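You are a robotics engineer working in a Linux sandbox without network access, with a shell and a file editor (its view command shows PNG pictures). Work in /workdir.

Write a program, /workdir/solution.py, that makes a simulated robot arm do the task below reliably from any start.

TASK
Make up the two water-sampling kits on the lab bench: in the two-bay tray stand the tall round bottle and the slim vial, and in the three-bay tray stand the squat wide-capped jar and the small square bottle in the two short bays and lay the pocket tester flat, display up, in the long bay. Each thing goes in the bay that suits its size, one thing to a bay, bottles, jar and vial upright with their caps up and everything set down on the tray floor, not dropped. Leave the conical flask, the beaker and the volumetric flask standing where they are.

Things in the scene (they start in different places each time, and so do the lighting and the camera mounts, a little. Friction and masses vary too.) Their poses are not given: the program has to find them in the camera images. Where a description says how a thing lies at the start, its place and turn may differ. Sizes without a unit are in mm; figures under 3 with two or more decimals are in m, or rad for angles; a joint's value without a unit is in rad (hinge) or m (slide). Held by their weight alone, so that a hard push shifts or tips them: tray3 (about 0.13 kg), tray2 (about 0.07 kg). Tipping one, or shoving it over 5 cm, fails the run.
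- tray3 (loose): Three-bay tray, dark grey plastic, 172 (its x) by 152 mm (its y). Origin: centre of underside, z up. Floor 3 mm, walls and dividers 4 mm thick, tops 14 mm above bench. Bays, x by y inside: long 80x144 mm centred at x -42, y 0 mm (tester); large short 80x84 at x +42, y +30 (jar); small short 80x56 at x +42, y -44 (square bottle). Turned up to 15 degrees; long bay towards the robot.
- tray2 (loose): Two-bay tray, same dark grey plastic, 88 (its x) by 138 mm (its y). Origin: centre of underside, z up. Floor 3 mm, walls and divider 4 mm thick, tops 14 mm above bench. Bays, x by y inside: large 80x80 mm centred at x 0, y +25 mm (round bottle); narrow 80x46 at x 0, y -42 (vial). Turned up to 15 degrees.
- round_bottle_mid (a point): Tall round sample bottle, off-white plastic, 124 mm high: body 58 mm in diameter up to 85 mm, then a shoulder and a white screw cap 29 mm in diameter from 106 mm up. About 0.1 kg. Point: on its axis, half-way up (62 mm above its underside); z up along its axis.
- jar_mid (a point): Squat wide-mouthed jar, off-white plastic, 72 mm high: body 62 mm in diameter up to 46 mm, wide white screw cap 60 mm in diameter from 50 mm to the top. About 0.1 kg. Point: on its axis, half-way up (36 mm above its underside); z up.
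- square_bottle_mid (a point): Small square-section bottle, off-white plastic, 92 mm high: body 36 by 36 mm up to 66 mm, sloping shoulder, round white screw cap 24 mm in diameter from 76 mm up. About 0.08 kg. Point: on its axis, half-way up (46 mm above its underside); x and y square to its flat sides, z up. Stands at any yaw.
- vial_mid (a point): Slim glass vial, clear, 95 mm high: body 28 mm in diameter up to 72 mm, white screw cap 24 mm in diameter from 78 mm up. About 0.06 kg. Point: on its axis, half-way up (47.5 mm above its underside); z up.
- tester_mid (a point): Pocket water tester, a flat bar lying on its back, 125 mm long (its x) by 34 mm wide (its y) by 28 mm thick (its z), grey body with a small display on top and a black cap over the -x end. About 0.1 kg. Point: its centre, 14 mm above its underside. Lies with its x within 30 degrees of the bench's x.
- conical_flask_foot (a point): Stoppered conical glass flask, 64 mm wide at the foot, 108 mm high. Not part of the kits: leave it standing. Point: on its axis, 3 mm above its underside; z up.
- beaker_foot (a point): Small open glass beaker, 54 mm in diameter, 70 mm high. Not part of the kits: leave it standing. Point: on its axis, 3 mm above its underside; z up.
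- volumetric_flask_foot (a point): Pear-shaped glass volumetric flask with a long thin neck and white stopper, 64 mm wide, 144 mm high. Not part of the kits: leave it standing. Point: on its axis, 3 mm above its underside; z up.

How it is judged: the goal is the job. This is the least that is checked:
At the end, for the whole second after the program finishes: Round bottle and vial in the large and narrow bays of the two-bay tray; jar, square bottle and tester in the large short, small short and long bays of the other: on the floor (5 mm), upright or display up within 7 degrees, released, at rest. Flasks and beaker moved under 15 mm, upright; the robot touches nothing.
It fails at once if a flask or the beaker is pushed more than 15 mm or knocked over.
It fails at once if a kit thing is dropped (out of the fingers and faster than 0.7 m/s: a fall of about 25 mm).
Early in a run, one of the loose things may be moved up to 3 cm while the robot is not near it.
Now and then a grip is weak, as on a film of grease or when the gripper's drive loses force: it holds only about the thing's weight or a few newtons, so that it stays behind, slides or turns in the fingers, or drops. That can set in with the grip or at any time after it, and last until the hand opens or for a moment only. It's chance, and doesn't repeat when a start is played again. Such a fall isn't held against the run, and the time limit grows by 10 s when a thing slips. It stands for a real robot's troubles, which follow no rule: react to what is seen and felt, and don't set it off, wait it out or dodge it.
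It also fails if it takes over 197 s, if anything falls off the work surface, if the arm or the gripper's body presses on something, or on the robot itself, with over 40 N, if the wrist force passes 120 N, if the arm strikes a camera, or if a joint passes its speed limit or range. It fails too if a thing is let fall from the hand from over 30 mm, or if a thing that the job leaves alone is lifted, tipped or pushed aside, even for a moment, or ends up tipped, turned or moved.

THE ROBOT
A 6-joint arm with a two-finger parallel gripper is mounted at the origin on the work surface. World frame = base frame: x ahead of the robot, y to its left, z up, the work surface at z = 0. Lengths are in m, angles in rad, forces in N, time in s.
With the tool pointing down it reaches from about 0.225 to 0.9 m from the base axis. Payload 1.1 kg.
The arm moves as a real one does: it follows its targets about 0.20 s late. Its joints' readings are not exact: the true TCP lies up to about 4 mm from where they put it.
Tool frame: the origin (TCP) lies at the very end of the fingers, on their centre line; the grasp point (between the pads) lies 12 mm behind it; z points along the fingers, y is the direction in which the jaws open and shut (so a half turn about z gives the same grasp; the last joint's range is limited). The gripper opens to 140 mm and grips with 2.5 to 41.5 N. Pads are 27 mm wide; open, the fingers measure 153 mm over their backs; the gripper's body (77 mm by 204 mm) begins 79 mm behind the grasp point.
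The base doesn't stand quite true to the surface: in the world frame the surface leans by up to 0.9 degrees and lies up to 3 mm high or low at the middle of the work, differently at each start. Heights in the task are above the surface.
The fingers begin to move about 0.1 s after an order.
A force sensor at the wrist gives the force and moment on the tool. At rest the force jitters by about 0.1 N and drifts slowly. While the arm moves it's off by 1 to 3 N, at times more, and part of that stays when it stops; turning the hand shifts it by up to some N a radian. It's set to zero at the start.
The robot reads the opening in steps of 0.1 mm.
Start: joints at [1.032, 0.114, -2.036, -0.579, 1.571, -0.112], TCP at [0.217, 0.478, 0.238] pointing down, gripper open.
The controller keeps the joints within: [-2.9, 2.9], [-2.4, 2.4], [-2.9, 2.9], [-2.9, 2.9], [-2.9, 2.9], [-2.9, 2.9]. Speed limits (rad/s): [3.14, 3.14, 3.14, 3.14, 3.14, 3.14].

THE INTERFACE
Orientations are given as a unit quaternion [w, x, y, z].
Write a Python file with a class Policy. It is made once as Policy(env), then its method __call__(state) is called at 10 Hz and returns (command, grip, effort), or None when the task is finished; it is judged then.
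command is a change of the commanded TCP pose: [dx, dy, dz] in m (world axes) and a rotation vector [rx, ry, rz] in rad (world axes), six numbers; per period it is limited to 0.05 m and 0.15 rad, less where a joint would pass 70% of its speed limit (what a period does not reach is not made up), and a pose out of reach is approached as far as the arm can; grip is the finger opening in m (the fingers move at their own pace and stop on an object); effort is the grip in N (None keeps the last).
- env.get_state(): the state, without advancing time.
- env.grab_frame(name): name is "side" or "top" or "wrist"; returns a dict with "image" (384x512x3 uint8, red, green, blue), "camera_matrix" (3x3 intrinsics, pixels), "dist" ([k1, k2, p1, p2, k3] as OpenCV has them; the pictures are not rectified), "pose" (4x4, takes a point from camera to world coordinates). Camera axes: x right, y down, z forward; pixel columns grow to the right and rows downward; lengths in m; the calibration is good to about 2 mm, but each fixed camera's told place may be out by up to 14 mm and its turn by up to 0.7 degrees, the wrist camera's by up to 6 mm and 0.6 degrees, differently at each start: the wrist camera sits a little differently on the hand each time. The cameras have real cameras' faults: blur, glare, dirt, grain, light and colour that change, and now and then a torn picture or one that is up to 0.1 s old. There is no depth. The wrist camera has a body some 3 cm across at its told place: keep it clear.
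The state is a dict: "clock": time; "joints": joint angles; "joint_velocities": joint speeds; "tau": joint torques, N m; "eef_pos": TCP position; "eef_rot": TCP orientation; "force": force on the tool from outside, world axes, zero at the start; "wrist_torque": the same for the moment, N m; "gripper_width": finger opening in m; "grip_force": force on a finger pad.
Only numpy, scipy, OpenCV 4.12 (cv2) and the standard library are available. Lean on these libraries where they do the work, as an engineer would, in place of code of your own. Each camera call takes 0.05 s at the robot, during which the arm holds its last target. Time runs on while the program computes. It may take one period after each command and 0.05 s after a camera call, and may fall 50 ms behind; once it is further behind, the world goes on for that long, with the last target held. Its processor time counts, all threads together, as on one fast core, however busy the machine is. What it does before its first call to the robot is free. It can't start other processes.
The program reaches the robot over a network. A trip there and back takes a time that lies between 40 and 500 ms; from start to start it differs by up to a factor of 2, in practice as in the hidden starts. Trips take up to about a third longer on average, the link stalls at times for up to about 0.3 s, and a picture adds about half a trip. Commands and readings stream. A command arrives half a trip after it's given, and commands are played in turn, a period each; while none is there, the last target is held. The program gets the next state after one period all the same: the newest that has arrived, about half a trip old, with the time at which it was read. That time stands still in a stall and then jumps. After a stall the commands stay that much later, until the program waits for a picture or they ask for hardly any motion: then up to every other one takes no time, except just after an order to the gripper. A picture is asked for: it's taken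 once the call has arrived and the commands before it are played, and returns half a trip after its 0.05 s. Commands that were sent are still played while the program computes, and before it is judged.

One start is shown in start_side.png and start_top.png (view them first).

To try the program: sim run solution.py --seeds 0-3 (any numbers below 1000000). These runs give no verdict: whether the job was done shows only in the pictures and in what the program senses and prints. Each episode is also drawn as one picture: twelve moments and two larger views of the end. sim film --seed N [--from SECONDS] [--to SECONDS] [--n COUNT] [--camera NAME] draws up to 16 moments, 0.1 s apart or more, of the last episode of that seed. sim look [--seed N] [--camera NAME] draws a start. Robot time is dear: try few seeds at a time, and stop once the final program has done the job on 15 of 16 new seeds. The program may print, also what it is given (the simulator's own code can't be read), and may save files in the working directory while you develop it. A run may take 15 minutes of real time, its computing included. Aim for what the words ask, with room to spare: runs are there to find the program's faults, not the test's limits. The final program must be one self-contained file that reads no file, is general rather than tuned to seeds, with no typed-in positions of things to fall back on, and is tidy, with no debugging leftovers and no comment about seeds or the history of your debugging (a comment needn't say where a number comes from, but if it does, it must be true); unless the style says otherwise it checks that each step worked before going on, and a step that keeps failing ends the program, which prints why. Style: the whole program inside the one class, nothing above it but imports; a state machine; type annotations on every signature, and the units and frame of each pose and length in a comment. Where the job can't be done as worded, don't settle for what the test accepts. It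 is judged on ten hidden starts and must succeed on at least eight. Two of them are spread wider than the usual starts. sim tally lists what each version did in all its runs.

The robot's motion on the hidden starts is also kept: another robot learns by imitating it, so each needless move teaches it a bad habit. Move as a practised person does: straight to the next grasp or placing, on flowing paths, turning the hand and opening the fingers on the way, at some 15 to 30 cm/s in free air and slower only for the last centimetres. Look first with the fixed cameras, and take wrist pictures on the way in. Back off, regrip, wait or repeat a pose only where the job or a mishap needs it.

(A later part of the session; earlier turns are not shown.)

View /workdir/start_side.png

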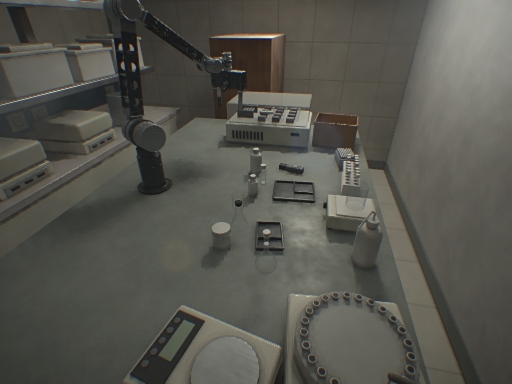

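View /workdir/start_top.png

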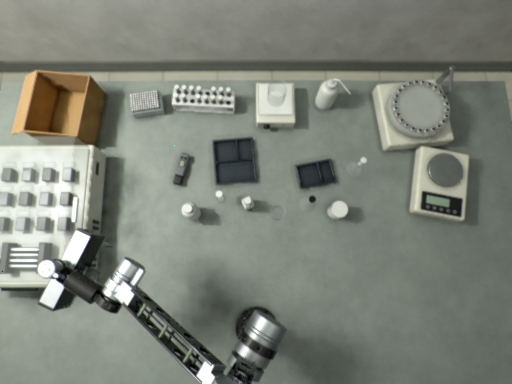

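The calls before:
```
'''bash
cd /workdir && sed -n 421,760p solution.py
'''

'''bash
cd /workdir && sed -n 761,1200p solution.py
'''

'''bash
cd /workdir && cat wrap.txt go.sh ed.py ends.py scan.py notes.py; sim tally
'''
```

```text
        """A bottle fallen over, cap towards +x. It is grasped aslant, so the hand can stand it up."""
        radius, height = standing.prisms[0, 0] + standing.prisms[0, 2], standing.prisms[:, 3].max()
        rest = np.array([[0, 0, 1, -height / 2], [0, 1, 0, 0], [-1, 0, 0, radius], [0, 0, 0, 1]])
        parts = [replace(part, vertices=cls._apply(rest, part.vertices)) for part in standing.parts[:-1]]
        parts[-1] = replace(parts[-1], bright=1.0)
        grasps = []
        for slant in (0.55, 0.8, 1.05):  # between the fingers and the bottle's axis
            depth = min(radius - 0.0135 * np.cos(slant) - 0.003, 0.01)  # of the TCP beyond that axis
            grasps += [(depth, 0.42 * height, yaw, pitch, 2 * radius, 0.3 * abs(slant - 0.8))
                       for yaw, pitch in ((0, -slant), (np.pi, slant))]
        return cls.Shape(parts, np.array([[height / 2, radius, 0, 2 * radius]]), np.radians(np.arange(0, 360, 12)),
                         0.42, tuple(grasps), rest=rest)

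    @staticmethod
    def _box(xs: Any, ys: Any, zs: Any) -> np.ndarray:
        """Every combination of the given coordinates (mm), as points in m."""
        return 1e-3 * np.array([[x, y, z] for x in xs for y in ys for z in zs], float)

    def _bench(self, point: np.ndarray) -> np.ndarray:
        """World z of the bench under points given by their world x and y."""
        return self.mean[0] + (point[..., :2] - self.AREA.mean(0)) @ self.mean[1:3]

    def _support(self, thing: Thing, place: np.ndarray) -> float:
        """World z of what a thing rests on at a place: the bench, a tray's floor or its walls."""
        if thing.packed or (thing.loose and self._in_bay(thing, place)):
            return self._bench(place) + self.FLOOR
        if thing.loose:
            trays = np.vstack([self._solids(self.things[other.tray]) for other in self.kit])
            if self._beside(place, trays).min() < 0:
                return self._bench(place) + (self.RIM if len(thing.shape.yaws) > 4 else self.FLOOR)
        return self._bench(place)

    def _pose(self, thing: Thing, place: Optional[np.ndarray] = None) -> np.ndarray:
        """Pose of a thing at a place, by default its estimated one."""
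        place = self.mean[thing.slot] if place is None else place
        pose = self._turn(place[2])
        pose[:3, 3] = *place[:2], self._support(thing, place)
        return pose

    def _bay(self, thing: Thing) -> np.ndarray:
        """The place of a thing in the middle of its bay."""
        tray = self.mean[self.things[thing.tray].slot]
        return tray + self._turn(tray[2])[:3, :3] @ thing.bay

    def _bay_pose(self, thing: Thing) -> np.ndarray:
        return self._pose(replace(thing, packed=True), self._bay(thing))

    def _in_bay(self, thing: Thing, place: Optional[np.ndarray] = None) -> bool:
        """Whether a thing at a place, by default its estimated one, stands inside its bay."""
        place = self.mean[thing.slot] if place is None else place
        off = (place - self._bay(thing)) @ self._turn(self.mean[self.things[thing.tray].slot][2])[:3, :3]
        askew = thing.shape.flat and abs(np.sin(off[2])) > 0.3
        return thing.shape is thing.standing and not askew and bool(np.all(np.abs(off[:2]) < np.add(thing.slack, 0.002)))

    def _reset(self, thing: Thing, place: np.ndarray, spread: float) -> None:
        """Start a thing's estimate afresh at a place, good to a spread in m."""
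        self.mean[thing.slot] = place
        self.cov[thing.slot, :] = self.cov[:, thing.slot] = 0
        self.cov[thing.slot, thing.slot] = np.diag(np.square([spread, spread, 10 * spread]))
        thing.known = True

    # ---------------------------------------------------------------- geometry

    @staticmethod
    def _turn(yaw: float) -> np.ndarray:
        cos, sin = np.cos(yaw), np.sin(yaw)
        return np.array([[cos, -sin, 0, 0], [sin, cos, 0, 0], [0, 0, 1, 0], [0, 0, 0, 1]])

    @staticmethod
    def _apply(pose: np.ndarray, points: np.ndarray) -> np.ndarray:
        return points @ pose[:3, :3].T + pose[:3, 3]

    def _tool_pose(self, hand: np.ndarray) -> np.ndarray:
        cos, sin = np.cos(hand[4]), np.sin(hand[4])
        pose = self._turn(hand[3])
        pose[:3, :3] = pose[:3, :3] @ [[cos, 0, -sin], [0, -1, 0], [-sin, 0, -cos]]
        pose[:3, 3] = hand[:3]
        return pose

    @staticmethod
    def _hand_of(pose: np.ndarray) -> np.ndarray:
        """The hand at a tool pose, its yaw within half a turn of its bearing from the base."""
        bearing = np.arctan2(pose[1, 3], pose[0, 3])
        yaw = bearing + (np.arctan2(pose[0, 1], -pose[1, 1]) - bearing + np.pi) % (2 * np.pi) - np.pi
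        return np.r_[pose[:3, 3], yaw, np.arctan2(-pose[2, 0], -pose[2, 2])]

    def _measured_pose(self) -> np.ndarray:
        """The tool's pose as the robot reads it."""
        pose = np.eye(4)
        pose[:3, :3] = Rotation.from_quat(self.state["eef_rot"], scalar_first=True).as_matrix()
        pose[:3, 3] = self.state["eef_pos"]
        return pose

    def _hand_points(self, opening: float) -> np.ndarray:
        """Points over the fingers, the gripper's body and the wrist camera, tool frame."""
        jaw = 500 * opening  # mm, as are the coordinates below
        fingers = [self._box((-13.5, 0, 13.5), (-y, y), (z,))
                   for y, z in [(jaw, 0)] + [(jaw + 6.5 - 0.1 * z, z) for z in range(0, -81, -20)]]
        body = self._box(np.linspace(-38.5, 38.5, 6), np.linspace(-102, 102, 14), (-91,))
        flanks = self._box((-38.5, 38.5), np.linspace(-102, 102, 9), (-125, -160))
        camera = self._box((57, 77, 97), (-33, -13, 7), (-153,))
        return np.vstack(fingers + [body, flanks, camera])

    def _solids(self, thing: Thing, place: Optional[np.ndarray] = None) -> np.ndarray:
        """A thing as upright prisms: rows of (x, y, yaw, half x, half y, radius, top), world frame."""
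        place = self.mean[thing.slot] if place is None else place
        solids = np.c_[np.tile(place, (len(thing.shape.prisms), 1)), thing.shape.prisms]
        solids[:, 6] += self._support(thing, place)
        return solids

    @staticmethod
    def _beside(points: np.ndarray, solids: np.ndarray) -> np.ndarray:
        """Signed level distance of world points from each prism's footprint."""
        dx, dy = points[..., 0, None] - solids[:, 0], points[..., 1, None] - solids[:, 1]
        cos, sin = np.cos(solids[:, 2]), np.sin(solids[:, 2])
        u, v = np.abs(cos * dx + sin * dy) - solids[:, 3], np.abs(cos * dy - sin * dx) - solids[:, 4]
        outside = np.sqrt(np.maximum(u, 0) ** 2 + np.maximum(v, 0) ** 2)
        return outside + np.minimum(np.maximum(u, v), 0) - solids[:, 5]

    # ---------------------------------------------------------------- pictures

    def _view(self, camera: str, count: int = 1) -> View:
        """Take pictures, average them and turn them into edge fields."""
        frames = [self.env.grab_frame(camera) for _ in range(count)]
        self.state = self.env.get_state()
        matrix, dist, told = frames[0]["camera_matrix"], frames[0]["dist"], frames[0]["pose"]
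        grey = sum(cv2.cvtColor(frame["image"], cv2.COLOR_RGB2GRAY).astype(np.float32) for frame in frames) / count
        maps = cv2.initUndistortRectifyMap(matrix, dist, None, matrix, grey.shape[::-1], cv2.CV_32FC1)
        grey = cv2.remap(grey, *maps, cv2.INTER_CUBIC, borderMode=cv2.BORDER_REPLICATE)
        shown = np.zeros(grey.shape + (1,), np.float32)
        shown[4:-4, 4:-4] = 1

        def edges(blur: float) -> tuple[np.ndarray, np.ndarray]:  # blur in px
            smooth = cv2.GaussianBlur(grey, (0, 0), blur)
            dx, dy = cv2.Scharr(smooth, -1, 1, 0, scale=1 / 32), cv2.Scharr(smooth, -1, 0, 1, scale=1 / 32)
            size = cv2.magnitude(dx, dy)
            unclipped = size[::4, ::4][smooth[::4, ::4] < 250]
            noise = max(float(np.median(unclipped)), 0.25) if unclipped.size else 1.0
            scale = np.sqrt(size * size + 9 * noise * noise)
            return cv2.merge([dx, dy]), cv2.merge([dx / scale, dy / scale, np.ones_like(dx)]) * shown

        view = self.View(camera, matrix, told, told, *edges(0.8), edges(2.0)[1])
        self._aim(view)
        return view

    def _aim(self, view: View) -> None:
        """Correct a view's pose by the estimated error of its camera's mount."""
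        error, fix = self.mean[self.MOUNTS[view.camera]], np.eye(4)
        fix[:3, :3], fix[:3, 3] = Rotation.from_rotvec(error[3:]).as_matrix(), error[:3]
        view.pose = view.told @ fix

    @staticmethod
    def _project(view: View, points: np.ndarray) -> np.ndarray:
        """World points to px."""
        rays = (points - view.pose[:3, 3]) @ view.pose[:3, :3] @ view.matrix.T
        return rays[..., :2] / np.maximum(rays[..., 2:], 0.01)

    def _hide(self, view: View, solids: list[np.ndarray]) -> View:
        """The view without what lies behind convex solids, each given by its world points."""
        view = replace(view, fine=view.fine.copy(), coarse=view.coarse.copy())
        for points in solids:
            hull = cv2.convexHull(self._project(view, points).round().astype(np.int32))
            for edges in (view.fine, view.coarse):
                cv2.fillConvexPoly(edges, hull, 0)
                cv2.polylines(edges, [hull], True, 0, 4)
        return view

    def _outline(self, view: View, shape: Shape, pose: np.ndarray, count: int) -> np.ndarray:
        """About count points on the visible outlines of a shape's parts at a pose.

        Rows: world point (3), inward normal in the picture (2), bright and dark weight (px of outline).
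        """
        hulls = []
        for part in reversed(shape.far_parts if shape.far_parts and view.camera != "wrist" else shape.parts):
            points = self._apply(pose, part.vertices)
            pixels = self._project(view, points)
            order = cv2.convexHull(pixels.astype(np.float32), returnPoints=False)[:, 0]
            order = np.append(order, order[0])
            sides = np.diff(pixels[order], axis=0)
            hulls.append((part, points[order], pixels[order], sides, np.hypot(*sides.T) + 1e-9))
        spacing = max(sum(hull[4].sum() for hull in hulls) / count, 1.5)  # px
        rows, covers = [], []
        for part, points, pixels, sides, lengths in hulls:
            ends = np.cumsum(lengths)
            number = max(int(ends[-1] / spacing), 6)
            along = (np.arange(number) + 0.5) * ends[-1] / number
            side = np.searchsorted(ends, along)
            back = ((ends[side] - along) / lengths[side])[:, None]
            normals = sides[:, ::-1] * [-1, 1] / lengths[:, None]
            row = np.empty((number, 7))
            row[:, :3] = back * points[side] + (1 - back) * points[side + 1]
            row[:, 3:5] = normals[side]
            row[:, 5:] = part.bright * ends[-1] / number, part.dark * ends[-1] / number
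            at, keep = pixels[side + 1] - back * sides[side], np.ones(number, bool)
            for cover_normals, offsets in covers:
                keep &= (at @ cover_normals.T - offsets).min(1) < -0.5
            if part.opaque:
                covers.append((normals, (pixels[:-1] * normals).sum(1)))
            rows.append(row[keep])
        return np.vstack(rows)

    def _outlines(self, view: View, things: list[Thing]) -> list[tuple[Thing, np.ndarray]]:
        return [(thing, self._outline(view, thing.shape, self._pose(thing), 160)) for thing in things]

    def _score(self, view: View, edges: np.ndarray, outline: np.ndarray,
               shifts: np.ndarray) -> tuple[np.ndarray, np.ndarray]:
        """For each world shift (n, 3) of an outline: the evidence for it, and the share of it in sight.

        The evidence is the share that lies on edges, less a toll on all that is in sight.
        """
        onto = view.pose[:3, :3] @ view.matrix.T
        rays = ((outline[:, :3] - view.pose[:3, 3]) @ onto).astype(np.float32)
        moves = (shifts @ onto).astype(np.float32)
        scale = 1 / np.maximum(moves[:, 2, None] + rays[:, 2], 0.01)
        columns, rows = ((moves[:, axis, None] + rays[:, axis]) * scale for axis in (0, 1))
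        dx, dy, shown = cv2.split(cv2.remap(edges, columns, rows, cv2.INTER_LINEAR))
        nx, ny = outline[:, 3:5].T.astype(np.float32)
        bright, dark = (outline[:, 5:] / outline[:, 5:].max(1).sum()).T.astype(np.float32)
        across, along = dx * nx + dy * ny, dx * ny - dy * nx
        on_edges = (across * across - along * along) @ (bright + dark) + (across * np.abs(across)) @ (bright - dark)
        shown = shown @ np.maximum(bright, dark)
        return on_edges / 2 - self.TOLL * shown, shown

    def _quality(self, evidence: np.ndarray, shown: np.ndarray) -> np.ndarray:
        """The share of the outline in sight that lies on edges."""
        return self.TOLL + evidence / np.maximum(shown, 0.25)

    # ---------------------------------------------------------------- finding things

    def _peaks(self, views: list[View], thing: Thing, corners: np.ndarray, yaws: np.ndarray,
               step: float, count: int) -> list[np.ndarray]:
        """The places that match a thing best on a grid between two corners (world x and y)."""
        xs, ys = (np.arange(low, high, step) for low, high in corners.T)
        grid = np.stack(np.meshgrid(xs, ys, indexing="ij"), -1)
        scores, height = np.zeros((len(yaws), len(xs), len(ys))), thing.shape.prisms[:, 3].max()
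        for view in views:
            pixel = (view.pose[2, 3] - height) / view.matrix[0, 0]  # m that one px spans
            edges = view.coarse if step > 3.5 * pixel else view.fine
            # An outline keeps its form over a patch that is small as seen from the camera.
            patch = (0.18 if step < 0.003 else 0.25) * view.pose[2, 3] * np.sqrt(0.1 / height)
            for i in np.array_split(np.arange(len(xs)), np.ceil(step * len(xs) / patch)):
                for j in np.array_split(np.arange(len(ys)), np.ceil(step * len(ys) / patch)):
                    rows, columns = slice(i[0], i[-1] + 1), slice(j[0], j[-1] + 1)
                    spots = grid[rows, columns].reshape(-1, 2)
                    middle = spots.mean(0)
                    shifts = np.c_[spots - middle, self._bench(spots) - self._bench(middle)]
                    pose = self._pose(thing, np.r_[middle, 0])
                    for k, yaw in enumerate(yaws):
                        outline = self._outline(view, thing.shape, pose @ self._turn(yaw), 56)
                        scores[k, rows, columns] += self._score(view, edges, outline, shifts)[0].reshape(len(i), -1)
        best = np.where(np.linalg.norm(grid, axis=-1) < self.REACH, scores.max(0), -1)
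        tops = np.argwhere((best == maximum_filter(best, 7)) & (best > -0.1) & (best != 0))
        tops = tops[np.argsort(-best[tuple(tops.T)])[:count]]
        return [np.r_[grid[i, j], yaws[scores[:, i, j].argmax()]] for i, j in tops]

    def _polish(self, view: View, thing: Thing, place: np.ndarray) -> Match:
        """The best match within a grid step of a place."""
        yaws = thing.shape.yaws
        yaw_step = yaws[1] - yaws[0] if len(yaws) > 1 else 0.0
        for reach, swing in ((4.5, 0.4), (1.2, 0.14))[:2 if view.camera == "wrist" else 1]:  # mm, yaw steps
            steps = np.linspace(-reach, reach, 7)
            shifts, matches = self._box(steps, steps, (0,)), []
            for turn in np.unique(yaw_step * swing * np.array([-1, 0, 1])):
                outline = self._outline(view, thing.shape, self._pose(thing, place + [0, 0, turn]), 120)
                evidence, shown = self._score(view, view.fine, outline, shifts)
                k = evidence.argmax()
                matches.append(self.Match(thing, place + np.r_[shifts[k, :2], turn],
                                          self._quality(evidence[k], shown[k]), shown[k], evidence[k]))
            best = max(matches, key=lambda match: match.worth)
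            place = best.place
        return best

    def _assign(self, matches: list[Match]) -> dict[Thing, Match]:
        """The set of matches worth most that has each thing at most once and no two in one place."""
        if not matches:
            return {}
        solids = np.array([self._solids(match.thing, match.place)[0] for match in matches])
        inner = solids[:, 3:5].min(1)
        spines = (solids[:, 3:5] - inner[:, None])[:, None] * np.array([-1, 0, 1])[:, None]
        centres = np.array([solid[:2] + spine @ self._turn(solid[2])[:2, :2].T for solid, spine in zip(solids, spines)])
        gaps = self._beside(centres, solids).min(1) - (inner + solids[:, 5])[:, None]
        names = np.array([match.thing.name for match in matches])
        same = names[:, None] == names
        on_tray = np.outer([match.thing.packed or match.thing.loose for match in matches],
                           np.isin(names, [thing.tray for thing in self.kit]))
        clash = (np.minimum(gaps, gaps.T) < -0.004) & ~same & ~on_tray & ~on_tray.T
        unit = np.eye(len(names))
        rules = np.vstack([np.unique(same, axis=0)] + [unit[i] + unit[j] for i, j in np.argwhere(np.triu(clash))])
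        chosen = milp([-match.worth for match in matches], constraints=LinearConstraint(rules, ub=1),
                      integrality=np.ones(len(names)), bounds=Bounds(0, 1)).x
        return {self.things[match.thing.name]: match for match, share in zip(matches, chosen) if share > 0.5}

    def _find_from_afar(self, top: View, side: View) -> None:
        """Find the things in the top camera, bring the side camera to agree, and search both."""
        wanted = [thing for thing in self.things.values() if thing.name != "beaker"]  # too faint from afar
        peaks = {thing: self._peaks([top], thing, self.AREA, thing.shape.yaws, 0.005, 8) for thing in wanted}
        first = self._assign([self._polish(top, thing, place) for thing in wanted for place in peaks[thing]])
        anchors = {thing: match.place for thing, match in first.items() if match.quality > 0.45}
        shift = self._register(top, side, anchors) if anchors else np.zeros(3)
        matches = []
        for thing in wanted:
            places = ([place + shift for place in peaks[thing]] if thing.shape.flat
                      else self._peaks([top, side], thing, self.AREA, thing.shape.yaws, 0.005, 12))
            for place in places:
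                above, aside = self._polish(top, thing, place), self._polish(side, thing, place)
                matches.append(replace(above if above.quality > 0.3 else aside, worth=above.worth + aside.worth))
        for thing, match in self._assign(matches).items():
            thing.trust = 2 if match.worth > 0.4 else 0
            self._reset(thing, match.place, 0.005 if thing.trust else 0.02)
        self._drift(0.012)

    def _register(self, top: View, side: View, anchors: dict[Thing, np.ndarray]) -> np.ndarray:
        """Fit the fixed cameras' mounts to things found in the top one; returns how their places shift."""
        cov, things = self.cov.copy(), list(anchors)
        for thing, place in anchors.items():
            self.mean[thing.slot] = place
        self._fit(top, self.mean.copy(), lambda: self._outlines(top, things))
        prior, steps = self.mean.copy(), np.arange(-60, 61, 3)  # mm
        shifts = self._box(steps, steps, (0,))
        scores = sum(self._score(side, side.fine, outline, shifts)[0] for _, outline in self._outlines(side, things))
        self.mean[self.MOUNTS["side"]][:3] = -shifts[scores.argmax()] @ side.told[:3, :3]
        self._fit(side, prior, lambda: self._outlines(side, things))
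        self._aim(top)
        self.cov = cov
        return np.mean([self.mean[thing.slot] - place for thing, place in anchors.items()], 0) * [1, 1, 0]

    def _look(self) -> Step:
        """Take a wrist picture as the arm comes to rest; returns the things found in it."""
        yield from self._wait(lambda: self._lag() < 0.012, 0.7)
        view = self._view("wrist")
        if self._lag() > 0.005 and np.abs(self.state["joint_velocities"]).max() < 0.02:
            self.hand = self._hand_of(self._measured_pose())  # the controller has cut a move short
        return self._find_from_near(view)

    def _find_from_near(self, view: View) -> list[Thing]:
        """Update the things from a wrist picture; returns those found in it."""
        tool = view.told @ np.linalg.inv(self.wrist_mount)
        view = self._hide(view, [self._apply(tool, points) for points in self._gripper_in_sight()])
        if self.holding:
            self._find_in_hand(view, tool)
```

```text
            held = self.target.standing.parts
            view = self._hide(view, [self._apply(tool @ self.plan.grip, part.vertices) for part in held])
        free = [thing for thing in self.things.values() if not (self.holding and thing is self.target)]
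        guesses = [thing for thing in free if not (thing.loose and thing.fallen)]
        guesses += [replace(thing, shape=shape) for thing in free if thing.loose and thing.fallen
                    for shape in (thing.standing, thing.fallen)]
        matches = [match for thing in guesses if not thing.shape.flat for match in self._matches(view, thing)]
        tall = {thing: (thing, self.mean[thing.slot]) for thing in free if thing.seen and not thing.shape.flat}
        tall.update({thing: (match.thing, match.place) for thing, match in self._assign(matches).items()})
        low = self._hide(view, [self._apply(self._pose(thing, place), part.vertices)
                                for thing, place in tall.values() if np.linalg.norm(place[:2] - view.pose[:2, 3]) < 0.3
                                for part in thing.shape.parts if part.opaque])
        matches += [match for thing in guesses if thing.shape.flat for match in self._matches(low, thing)]
        found = self._assign(matches)

        self._drift(0.0015)
        prior = self.mean.copy()
        for thing, match in found.items():
            same_spot = thing.known and np.linalg.norm((match.place - prior[thing.slot])[:2]) < 0.06
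            if not thing.known or self._surprise(match):
                self._reset(thing, match.place, 0.02)
                prior[thing.slot] = match.place
            self.mean[thing.slot], thing.shape = match.place, match.thing.shape
            thing.seen, thing.trust = True, 1 + thing.trust * bool(same_spot)
        self._fit(view, prior, lambda: self._outlines(view, list(found)))
        return list(found)

    def _gripper_in_sight(self) -> list[np.ndarray]:
        """The pieces of the gripper that the wrist camera sees, as points in the tool frame."""
        jaw = 500 * self.state["gripper_width"]  # mm, as are the coordinates below
        pieces = [self._box((-40, 33), (-102, 102), (-124,))]
        for sign in (-1, 1):
            pieces.append(np.vstack([self._box((-13.5, 13.5), (sign * jaw, sign * (jaw + thickness)), (z,))
                                     for thickness, z in ((6.5, 0), (16, -100))]))
            pieces.append(self._box((-20, 20), (sign * (jaw + 6), sign * (jaw + 42)), (-96, -120)))
        return pieces

    def _matches(self, view: View, thing: Thing) -> list[Match]:
        """Where a thing may be in a wrist picture: near its known place or, if in doubt, anywhere."""
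        shape, place, matches = thing.shape, self.mean[thing.slot], []
        outline = self._outline(view, shape, self._pose(thing), 40)
        shown = self._score(view, view.fine, outline, np.zeros((1, 3)))[1][0] * thing.known
        needed = self.target is not None and thing.name == (self.target.tray if self.holding else self.target.name)
        least = 0.25 if needed else 0.5
        if shown > least:
            yaws = shape.yaws
            if len(yaws) > 1 and (thing.seen or not thing.loose):
                yaws = place[2] + (yaws[1] - yaws[0]) / 2 * np.arange(-4, 5)
                if np.ptp(shape.yaws) > np.pi and not thing.seen:  # from afar its two ends look alike
                    yaws = np.r_[yaws, yaws + np.pi]
            for spot in [place, *self._peaks([view], thing, place[:2] + [[-0.05], [0.051]], yaws, 0.0025, 3)]:
                match = self._polish(view, thing, spot)
                expected = not self._surprise(match) and not thing.loose
                threshold = shape.threshold * (0.75 if expected and thing.packed else 1)
                if match.quality > threshold and match.shown > 0.8 * least:
                    match.worth += 0.3 * (thing.trust >= 2 and not thing.loose) + 0.1 * shown * expected
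                    matches.append(match)
        doubted = not thing.known or shown > 0.85 or (thing.trust < 2 and (shown > 0.5 or not shape.flat))
        if thing.packed or (self.holding and len(shape.yaws) > 4 and not needed):
            return matches
        if (doubted and not matches) or (thing.loose and not thing.seen):
            matches += self._matches_anywhere(view, thing)
        return matches

    def _matches_anywhere(self, view: View, thing: Thing) -> list[Match]:
        corners = np.array([[u, v, 1] for u in (30, 480) for v in (20, 330)])  # px
        rays = corners @ np.linalg.inv(view.matrix).T @ view.pose[:3, :3].T
        ground = view.pose[:2, 3] - rays[:, :2] * view.pose[2, 3] / np.minimum(rays[:, 2:], -0.5)
        in_sight = np.clip([ground.min(0), ground.max(0)], *self.AREA)
        if np.ptp(in_sight, axis=0).min() < 0.02 or view.pose[2, 2] > -0.85:
            return []
        yaws = thing.shape.yaws
        spots = self._peaks([view], thing, in_sight, yaws, 0.005 if len(yaws) > 1 else 0.0025, 5)
        matches = [self._polish(view, thing, spot) for spot in spots]
        return [match for match in matches if match.quality > 1.15 * thing.shape.threshold and match.shown > 0.6]

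    def _surprise(self, match: Match) -> bool:
        """Whether a match is further from the estimate than that can be wrong."""
        slot = match.thing.slot
        limit = 2.5 * np.sqrt(np.diag(self.cov)[slot]) + [0.001, 0.001, 0.02]
        return bool(np.any(np.abs(match.place - self.mean[slot]) > limit))

    def _find_in_hand(self, view: View, tool: np.ndarray) -> None:
        """Correct the grip if the held thing has slid down, or swung about the jaw axis."""
        pivot = np.array([0, 0, -0.012])  # tool frame
        down = -tool[2, :3]  # tool frame
        tried = []
        for swing in np.radians(np.arange(-40, 41, 5)):
            swung = np.eye(4)
            swung[:3, :3] = Rotation.from_rotvec([0, swing, 0]).as_matrix()
            swung[:3, 3] = pivot - swung[:3, :3] @ pivot
            slides = np.repeat(np.arange(-0.003, 0.028, 0.001), 7)
            shifts = slides[:, None] * down + np.tile(self._box(np.arange(-3, 4), (0,), (0,)), (len(slides) // 7, 1))
            outline = self._outline(view, self.target.standing, tool @ swung @ self.plan.grip, 120)
            quality = self._quality(*self._score(view, view.coarse, outline, shifts @ tool[:3, :3].T))
            merit = quality - 4 * np.abs(slides) - 10 * np.abs(shifts[:, 0] - slides * down[0]) - 0.13 * (swing != 0)
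            swung[:3, 3] += shifts[merit.argmax()]
            tried.append((merit.max(), swung, swing, shifts[merit.argmax()]))
        merit, change, swing, shift = max(tried, key=lambda entry: entry[0])
        self.dbg = merit, swing, shift
        if merit > 0.35:
            self.plan.grip = change @ self.plan.grip

    def _drift(self, shared: float) -> None:
        """Allow for an error (m) that all places share, as that of the joint readings in one picture."""
        own = np.zeros(len(self.mean))
        own[0], own[self.PLACES:] = 0.0007, [0.0007, 0.0007, 0.01] * len(self.things)
        self.cov += np.diag(own ** 2)
        for axis in (self.PLACES, self.PLACES + 1):
            self.cov[axis::3, axis::3] += shared ** 2

    def _calibrate_wrist(self, view: View) -> None:
        """Find the wrist camera's mount from the edges of the open fingers."""
        tool, jaw = self._measured_pose(), 500 * self.state["gripper_width"]  # jaw in mm
        self.wrist_mount = np.linalg.inv(tool) @ view.told
        # Straight edges in mm, tool frame, each running so that the finger is on its left in the picture.
        edges = np.array([
            [[10, jaw - 0.4, -4.1], [-10, jaw - 0.4, -4.1]], [[-10, -jaw - 0.4, -4.1], [10, -jaw - 0.4, -4.1]],
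            [[-12.3, jaw - 0.4, -6], [-12.3, jaw - 0.4, -38]], [[-12.3, -jaw - 0.4, -38], [-12.3, -jaw - 0.4, -6]],
            [[12.7, jaw + 8.6, -50], [12.7, jaw + 6.3, -5]], [[12.7, -jaw - 6.3, -5], [12.7, -jaw - 8.6, -50]]])
        points = self._apply(tool, 1e-3 * np.linspace(edges[:, 0], edges[:, 1], 16))
        pixels = self._project(view, points)
        sides = pixels[-1] - pixels[0]
        normals = np.tile(sides[:, ::-1] * [1, -1] / np.hypot(*sides.T)[:, None], (16, 1))
        outline = np.c_[points.reshape(-1, 3), normals, np.tile([0.0, 6.0], (len(normals), 1))]
        strong = view.gradient / np.sqrt((view.gradient ** 2).sum(-1, keepdims=True) + 100)
        prior, steps = self.mean.copy(), np.arange(-9, 9.1, 0.75)  # mm
        shifts = self._box(steps, steps, steps[::2])  # camera frame
        scores, _ = self._score(view, np.dstack([strong, view.fine[..., 2]]), outline[::5], -shifts @ view.pose[:3, :3].T)
        self.mean[self.MOUNTS["wrist"]][:3] = shifts[scores.argmax()]
        self._fit(view, prior, lambda: [(None, outline)])

    def _fit(self, view: View, prior: np.ndarray, outlines: Callable[[], list]) -> None:
        """Iterated Kalman update that pulls outlines (of a thing, or of the robot) onto edges."""
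        before = np.linalg.inv(self.cov)
        for reach in (3.0, 2.0, 1.5):  # px
            self._aim(view)
            information, pull = before.copy(), before @ (prior - self.mean)
            for thing, outline in outlines():
                offsets, weights = self._edge_offsets(view, outline, reach)
                slopes = self._slopes(view, thing, outline)
                information += slopes.T @ (weights[:, None] * slopes)
                pull += slopes.T @ (weights * offsets)
            self.mean += np.linalg.solve(information, pull)
        self.cov = np.linalg.inv(information)
        self._aim(view)

    def _edge_offsets(self, view: View, outline: np.ndarray, reach: float) -> tuple[np.ndarray, np.ndarray]:
        """Offset (px, inward) from each outline point to its edge, and the weight (1/px^2) of that."""
        steps, normals = np.arange(-reach, reach + 0.1, 0.25), outline[:, None, 3:5]
        pixels = (self._project(view, outline[:, :3])[:, None] + steps[:, None] * normals).astype(np.float32)
        across = (cv2.remap(view.gradient, pixels, None, cv2.INTER_CUBIC) * normals).sum(-1)
        best = np.maximum(across * outline[:, 5:6], -across * outline[:, 6:7]).argmax(1)
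        clear = (cv2.remap(view.fine, pixels, None, cv2.INTER_LINEAR)[..., :2] * normals).sum(-1)
        clear = clear[np.arange(len(best)), best]
        length = np.where(clear > 0, outline[:, 5], outline[:, 6]).clip(0) * (0 < best) * (best < len(steps) - 1)
        return steps[best], 0.15 * length * clear ** 4 / (1 + (2 * steps[best] / reach) ** 2)

    def _slopes(self, view: View, thing: Optional[Thing], outline: np.ndarray) -> np.ndarray:
        """How each outline point moves along its normal (px) with each entry of the filter's state."""
        local = (outline[:, :3] - view.pose[:3, 3]) @ view.pose[:3, :3]  # camera frame
        normals = outline[:, 3:5] * np.diag(view.matrix)[:2]
        towards = np.c_[normals, -(normals * local[:, :2]).sum(1) / local[:, 2]] / local[:, 2:]
        slopes = np.zeros((len(outline), len(self.mean)))
        slopes[:, self.MOUNTS[view.camera]] = -np.c_[towards, np.cross(local, towards)]
        if thing is not None:
            world, place = towards @ view.pose[:3, :3].T, self.mean[thing.slot]
            arm = outline[:, :2] - place[:2]
            slopes[:, thing.slot] = np.c_[world[:, :2], arm[:, 0] * world[:, 1] - arm[:, 1] * world[:, 0]]
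            slopes[:, self.BENCH] = world[:, 2:] * np.r_[1, place[:2] - self.AREA.mean(0)]
        return slopes

    # ---------------------------------------------------------------- choosing grasps
    # Costs are in m: the extra travel that it is worth to avoid something.

    def _play(self, width: float) -> float:
        """The opening with which the fingers pass a thing of some width."""
        return min(width + self.JAW_PLAY, self.MAX_OPENING)

    def _hands(self, pose: np.ndarray, grip: np.ndarray, turns: int, width: float,
               others: list[np.ndarray]) -> tuple[np.ndarray, np.ndarray, np.ndarray]:
        """The hands that hold a thing at a pose, or turned about its z in equal steps.

        Also each hand's distance from each of the others (groups of prisms), and the cost of its posture.
        """
        tools = [pose @ self._turn(2 * np.pi * k / turns) @ np.linalg.inv(grip) for k in range(turns)]
        hands, shape = np.array([self._hand_of(tool) for tool in tools]), self._hand_points(self._play(width))
        points = np.array([self._apply(tool, shape) for tool in tools])
        room = np.ones((len(hands), len(others)))
        for k, solids in enumerate(others):
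            if np.linalg.norm(solids[0, :2] - pose[:2, 3]) < 0.27:
                room[:, k] = np.maximum(self._beside(points, solids), points[..., 2:] - solids[:, 6]).min((1, 2))
        beyond = (np.maximum(points[..., :2] - [self.FREE_X, self.FREE_Y], 0) * (points[..., 2:] < 0.17)).max(1)
        twist = np.abs(hands[:, 3] - np.arctan2(hands[:, 1], hands[:, 0]))  # about the last joint's angle
        wrist = np.array([np.linalg.norm(tool[:2, 3] - 0.28 * tool[:2, 2]) for tool in tools])  # from the base axis
        cost = (3 * beyond[:, 0] + (beyond[:, 1] / 0.02) ** 3 + 0.012 * twist ** 2 + 100 * (twist > 2.4)
                + 10 * np.maximum(np.abs(wrist - 0.55) - 0.26, 0))
        return hands, room, cost

    @staticmethod
    def _crowding(room: np.ndarray) -> np.ndarray:
        """Cost of hands by their distances from other things."""
        return (np.maximum(0.02 - room.min(-1, initial=1.0), 0) / 0.02) ** 3

    def _options(self, thing: Thing, at_pick: list[np.ndarray], at_put: list[np.ndarray]) -> list[tuple]:
        """For each grasp: its grip, width and cost, and the hands at the pick and at the bay."""
        pose, bay, options = self._pose(thing) @ thing.shape.rest, self._bay_pose(thing), []
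        for x, z, yaw, pitch, width, cost in thing.shape.grasps:
            grip = np.linalg.inv(self._tool_pose(np.array([x, 0, z, yaw, pitch])))
            options.append((grip, width, cost, self._hands(pose, grip, thing.shape.turns, width, at_pick),
                            self._hands(bay, grip, thing.turns, width, at_put)))
        return options

    def _neighbours(self, thing: Thing) -> list[Thing]:
        return [other for other in self.things.values() if other.known and other is not thing]

    def _around_bay(self, thing: Thing) -> list[np.ndarray]:
        return [self._solids(other) for other in self._neighbours(thing) if other.name != thing.tray]

    def _best_first(self, ready: list[Thing]) -> Thing:
        """The first thing of the order that needs least travel and leaves the hand most room."""
        bays = {thing: self._bay(thing) for thing in ready}
        packed = {thing: self._solids(replace(thing, shape=thing.standing, packed=True), bays[thing]) for thing in ready}
        tables, costs = {}, {}
        for thing in ready:
            others, movers = self._neighbours(thing), [other for other in ready if other is not thing]
            solids = [self._solids(other) for other in others] + [packed[other] for other in movers]
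            tables[thing] = others, movers, self._options(thing, solids, solids)

        def cost(thing: Policy.Thing, done: frozenset) -> float:
            if (thing, done) not in costs:
                others, movers, options = tables[thing]
                there = np.array([other not in done for other in others] + [other in done for other in movers])
                not_tray = np.array([other.name != thing.tray for other in others + movers])
                doubt = 0.1 * (len(ready) - len(done)) * (thing.trust < 2 and not thing.seen)
                costs[thing, done] = doubt + min(
                    own + (self._crowding(pick[1][:, there]) + pick[2]).min()
                    + (self._crowding(put[1][:, there & not_tray]) + put[2]).min()
                    for _, _, own, pick, put in options)
            return costs[thing, done]

        def total(order: tuple) -> float:
            starts = [self.hand] + [bays[thing] for thing in order]
            return sum(np.linalg.norm(self.mean[thing.slot][:2] - starts[i][:2]) + cost(thing, frozenset(order[:i]))
                       for i, thing in enumerate(order))

        return min(permutations(ready), key=total)[0]

    def _plan(self, thing: Thing) -> Plan:
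        """The grasp and placing of a thing with most room and least turning."""
        plans, at_pick = [], [self._solids(other) for other in self._neighbours(thing)]
        for grip, width, own, pick, put in self._options(thing, at_pick, self._around_bay(thing)):
            (picks, pick_room, pick_cost), (puts, put_room, put_cost) = pick, put
            to_pick = self._crowding(pick_room) + pick_cost + 0.05 * np.abs(picks[:, 3] - self.hand[3])
            to_put = self._crowding(put_room) + put_cost + 0.04 * np.abs(puts[:, 3] - picks[:, 3, None])
            costs = own + to_pick[:, None] + to_put
            i, j = np.unravel_index(costs.argmin(), costs.shape)
            clearance = min(pick_room[i].min(initial=1.0), put_room[j].min(initial=1.0))
            plans.append((costs[i, j], self.Plan(grip, width, picks[i], puts[j], clearance)))
        return min(plans, key=lambda entry: entry[0])[1]

    def _best_put(self) -> np.ndarray:
        """The hand that sets the held thing down in the middle of its bay."""
        thing, plan = self.target, self.plan
        puts, room, cost = self._hands(self._bay_pose(thing), plan.grip, thing.turns, plan.width, self._around_bay(thing))
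        plan.put = puts[(self._crowding(room) + cost + 0.1 * np.abs(puts[:, 3] - plan.put[3])).argmin()]
        return plan.put

    # ---------------------------------------------------------------- motion

    def _command(self, hand: np.ndarray) -> Command:
        turn = self._tool_pose(hand)[:3, :3] @ self._tool_pose(self.hand)[:3, :3].T
        change = np.r_[hand[:3] - self.hand[:3], Rotation.from_matrix(turn).as_rotvec()]
        self.hand = hand.copy()
        return change, self.opening, self.EFFORT

    def _lag(self) -> float:
        """How far the hand, turn included, still is from its last command."""
        behind = self._hand_of(self._measured_pose()) - self.hand
        return float(np.linalg.norm(behind * [1, 1, 1, 0.15, 0.15]))

    def _wait(self, done: Callable[[], bool], limit: float) -> Step:
        """Hold still until something is so, for a limit in s at most; returns whether it is."""
        for _ in range(round(limit / self.PERIOD)):
            if done():
                break
            yield self._command(self.hand)
        return done()

    def _open(self, width: float) -> Step:
        """Open the fingers from a thing of some width."""
        self.opening = min(width + 0.8 * self.JAW_PLAY, self.MAX_OPENING)
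        yield from self._wait(lambda: self.state["gripper_width"] > min(width + 0.002, self.opening - 0.001), 1.5)

    def _ramp(self, duration: float) -> np.ndarray:
        """Progress from 0 to 1, period by period, of a move that takes a duration in s at full speed."""
        periods = max(duration / self.PERIOD, 1e-6)
        ease = np.hanning(int(np.clip(4 * np.sqrt(periods), 1, 5)) + 2)[1:-1]
        speed = np.convolve(np.clip(periods - np.arange(np.ceil(periods)), 0, 1), ease)
        return np.cumsum(speed) / speed.sum()

    def _skyline(self, hands: np.ndarray, margin: float) -> np.ndarray:
        """For each hand on a way, the lowest world z at which it and its load pass over all within a margin."""
        shape = self._hand_points(self.state["gripper_width"])
        if self.holding:
            load = np.vstack([part.vertices for part in self.target.standing.parts[:2]])
            shape = np.vstack([shape, self._apply(self.plan.grip, np.vstack([load, load[:24] * [0.4, 0.4, 1]]))])
        points = np.array([self._apply(self._tool_pose(hand), shape) for hand in hands])
        midway = np.min([np.linalg.norm(hands[:, :2] - end[:2], axis=1) for end in hands[[0, -1]]], 0) > 0.035
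        lifts = np.full(len(hands), -1.0)
        for thing in self.things.values():
            if self.holding and thing is self.target:
                continue
            solids = self._solids(thing)
            if thing.known and np.linalg.norm(hands[:, :2] - solids[0, :2], axis=1).min() < 0.33:
                near = self._beside(points, solids) < margin + (0.025 if margin > 0.01 and not thing.seen else 0)
                lifts = np.maximum(lifts, np.where(near, solids[:, 6] - points[..., 2:], -1.0).max((1, 2)))
            if thing.trust < 2:  # it could stand anywhere
                top = self._bench(hands) + thing.standing.prisms[:, 3].max()
                lifts = np.maximum(lifts, np.where(midway, top - points[..., 2].min(1), -1.0))
        lifts = np.maximum(lifts, np.where(midway, self._bench(hands) + 0.03 - points[..., 2].min(1), -1.0))
        return hands[:, 2] + lifts + 0.02

    def _travel(self, goal: np.ndarray, margin: float, opening: Optional[float] = None, leave: float = -1.0,
                stay_high: bool = False, alarm: Callable[[], bool] = lambda: False) -> Step:
        """Move to a hand in one flowing path: rising, crossing and sinking overlap as far as things allow.

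        The hand keeps a level margin from things, crosses only once it is above the world z to leave at,
        and takes a new opening on the way. Returns False, having braked, if the alarm went off.
        """
        start, goal = self.hand.copy(), goal.copy()
        change = goal - start
        distance, turn = np.linalg.norm(change[:2]), np.linalg.norm(change[3:])
        sweep = distance + 0.05 * turn
        shares = np.linspace(0, 1, int(sweep / 0.015) + 2)
        skyline = self._skyline(start + shares[:, None] * change, margin)
        if stay_high:
            goal[2] = max(goal[2], skyline[-1])
        skyline[0] = max(skyline[0], leave)
        skyline = maximum_filter(skyline, 3) if sweep > 0.006 else np.full(len(shares), -1.0)
        apex = max(start[2], goal[2], skyline.max())
        rise, sink = (self._ramp((apex - z) / self.LIFT_SPEED) for z in (start[2], goal[2]))
        speed = self.CARRY_SPEED if self.holding else self.TRAVEL_SPEED
        cross = self._ramp(max(distance / speed, turn / self.TURN_SPEED))
        clock = np.arange(len(rise) + len(cross) + len(sink))

        def path(cross_at: int, sink_at: int) -> Optional[np.ndarray]:  # in periods; None if it is not clear
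            up, over, down = (np.interp(clock - at, np.arange(len(ramp)), ramp, left=0)
                              for ramp, at in ((rise, 0), (cross, cross_at), (sink, sink_at)))
            hands = start + over[:, None] * change
            hands[:, 2] = start[2] + up * (apex - start[2]) - down * (apex - goal[2])
            between = np.minimum(over, 1 - over) * sweep > 0.003
            clear = np.all(hands[between, 2] >= np.interp(over[between], shares, skyline) - 0.004)
            return hands[:max(len(rise), cross_at + len(cross), sink_at + len(sink))] if clear else None

        cross_at = next(at for at in range(len(rise) + 1) if path(at, len(clock)) is not None)
        earliest = max(len(rise) - 2, cross_at + len(cross) - len(sink), 0)
        hands = next(hands for at in range(earliest, len(clock) + 1) if (hands := path(cross_at, at)) is not None)
        for i, hand in enumerate(hands):
            if alarm():
                if self.state["force"][2] < self.BUMP_FORCE / 2:
                    yield self._command((self.hand + hand) / 2)
                return False
            if opening is not None and i >= min(cross_at + 4, len(hands) - 1):
                self.opening = opening
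            yield self._command(hand)
        return True
```

```text


import pickle as _pk, time as _tm, traceback as _tb
_Base = Policy
class _Env:
    def __init__(s, env, owner): s.e=env; s.o=owner
    def get_state(s): return s.e.get_state()
    def grab_frame(s, n):
        f=s.e.grab_frame(n); g=dict(f); g['name']=n; g['s']=s.e.get_state(); g['stage']=s.o.stage; g['hand']=s.o.hand.copy(); g['holding']=s.o.holding
        g['target']=s.o.target and s.o.target.name; g['grip']=s.o.plan and s.o.plan.grip.copy(); s.o.frames.append(g); return f
class Policy(_Base):
    def __init__(self, env):
        self.frames=[]; self.log=[]; self.stage=''; self.notes=[]
        super().__init__(_Env(env,self))
        for n in ['survey','choose','search','approach','grasp','carry','set_down','release','recover','finish','slipped']:
            if hasattr(self,'_'+n): setattr(self,'_'+n,self._wrap(n,getattr(self,'_'+n)))
    def _wrap(self,n,fn):
        def g():
            self.stage=n; t=self.state['clock']
            r=yield from fn()
            self.notes.append('%5.1f %s %s -> %s'%(t,n,self.target and self.target.name,r)+(' pick %s put %s w %.3f clr %.3f'%(np.round(self.plan.pick,3),np.round(self.plan.put,3),self.plan.width,self.plan.clearance) if n=='approach' and self.plan else ''))
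            return r
        return g
    def _find_from_near(self, view, *a, **k):
        old=self.mean.copy(); t=_tm.process_time()
        self.q={}
        found=super()._find_from_near(view,*a,**k)
        self.frames[-1].update(mean=self.mean.copy(),before=old,found=[t.name for t in found],loose=[t.name for t in self.kit if t.loose],packed=[t.name for t in self.kit if t.packed],rest={t.name:t.shape is t.fallen for t in self.kit},grip2=self.plan and self.plan.grip.copy())
        self.notes.append('        look %.2fs bench %s '%(_tm.process_time()-t,np.round(self.mean[:3]*1e3,1))+' | '.join('%s%s %.2f %s'%(n[:4]+n[-1].strip('abcdefghijklmnopqrstuvwxyz'),'*' if self.things[n.strip('/')] in found else '',q,np.round((self.mean-old)[self.things[n.strip('/')].slot]*[1e3,1e3,57.3]).astype(int) if self.things[n.strip('/')] in found else '') for n,q in self.q.items()))
        if self.holding: self.notes.append('        look   in hand %s'%np.round(((np.linalg.inv(self.frames[-1]['grip'])@self.plan.grip)[[0,2,0],[3,3,2]])*[1e3,1e3,57],1))
        return found
    def _polish(self, view, thing, place):
        r=super()._polish(view,thing,place)
        if hasattr(self,'q'): k=thing.name+('/' if thing.shape is thing.fallen else '');self.q[k]=max(self.q.get(k,0),r.quality*(r.shown>.2))
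        return r
    def __call__(self, s):
        try: c=super().__call__(s)
        except Exception: print(_tb.format_exc()); c=None
        self.log.append((s,c,self.hand.copy(),self.stage,self.target and self.target.name,self.plan and self.plan.put.copy()))
        if c is None or len(self.log)%150==0:
            k=int(self.frames[1]['image'].sum())
            if c is None:
                _pk.dump((self.log,self.frames,self.notes),open('logs/k%d.pkl'%k,'wb'))
                print('LOG',k,' '.join(n.split()[1][:3] for n in self.notes if 'look' not in n[:14] and n.split()[1] not in('choose',)))
            else: open('logs/k%d.txt'%k,'w').write('\n'.join(self.notes))
        return c
#!/bin/bash
cd /workdir; cat solution.py wrap.txt > dev.py; sim run dev.py --seeds $1 > out.txt; cat out.txt
python3 - <<'P'
import re,os
t=open('out.txt').read()
for b in re.split(r'(?m)^(?=seed \d+:)',t):
    m=re.match(r'seed (\d+):',b);k=re.search(r'LOG (\d+)',b)
    if m and k and os.path.exists(f'logs/k{k[1]}.pkl'): os.rename(f'logs/k{k[1]}.pkl',f'logs/s{m[1]}.pkl')
P
s=open('solution.py').read()
def rep(a,b):
    global s
    assert s.count(a)>=1,a
    s=s.replace(a,b)
def between(a,b,new):
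    global s
    i=s.index(a);j=s.index(b,i);s=s[:i]+new+s[j:]
def save(): open('solution.py','w').write(s)
import sys,glob,cv2,numpy as np,os
ims=[]
for s in sys.argv[1:]:
    f=max(glob.glob(f'pics/film_*_{s}.png'),key=os.path.getmtime);im=cv2.imread(f)[675:]
    im=np.hstack([cv2.resize(im[:,:600],(480,360)),cv2.resize(im[70:290,730:1060],(540,360),interpolation=cv2.INTER_CUBIC)]);cv2.putText(im,s,(490,30),0,1,(0,0,255),2);ims.append(im)
ims+=[ims[0]*0]*(len(ims)%2)
cv2.imwrite('pics/ends.png',np.vstack([np.hstack(ims[i:i+2]) for i in range(0,len(ims),2)]))
from show import *
from itertools import groupby
for s in sys.argv[1:]:
    log,fr=load(s);out=[]
    for (stage,t),g in groupby(enumerate(log),lambda x:(x[1][3],x[1][4])):
        g=list(g);L=[l for _,l in g]
        if stage=='carry':
            w=[l[0]['gripper_width']*1e3 for l in L];gf=[l[0]['grip_force'] for l in L]
            out.append('%s@%.0f w%.1f'%(t[:4],L[0][0]['clock'],w[0])+(' WIDTH>%.1f'%min(w) if np.ptp(w)>.7 else '')+(' GF %.1f'%min(gf) if min(gf)<15 else ''))
        if stage=='set_down':
            i=g[-1][0];gf=min(l[0]['grip_force'] for l in L)
            out[-1]+=' dz%.1f F%.0f'%((L[-1][0]['eef_pos'][2]-L[-1][5][2])*1e3,max(l[0]['force'][2] for l in log[i-3:i+6]))+(' GF2 %.1f'%gf if gf<15 else '')
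        if stage in('recover','search','slipped'): out.append(stage.upper())
    print(s,' | '.join(out))
import pickle,sys
for s in sys.argv[1:]:
    print('== seed',s);print('\n'.join(n for n in pickle.load(open(f'logs/s{s}.pkl','rb'))[2] if ' choose ' not in n[:14]))
version 1, cap.py: 24 runs, on seeds 0-23; peak wrist force 0 N, highest fall 0 mm, largest shift of a thing to be left alone 0 mm
version 2, cap2.py: 12 runs, on seeds 0-2,4,6,9,11,13-14,18,21,23; peak wrist force 1 N, highest fall 0 mm, largest shift of a thing to be left alone 0 mm
version 3, dev.py: 2 runs, on seeds 1-2; peak wrist force 17 N, highest fall 0 mm, largest shift of a thing to be left alone 0 mm
version 4, dev.py: 6 runs, on seeds 3-8; peak wrist force 18 N, highest fall 0 mm, largest shift of a thing to be left alone 2 mm
version 5, dev.py: 4 runs, on seeds 9-12; peak wrist force 18 N, highest fall 0 mm, largest shift of a thing to be left alone 0 mm
The program as it stands hasn't run.
```

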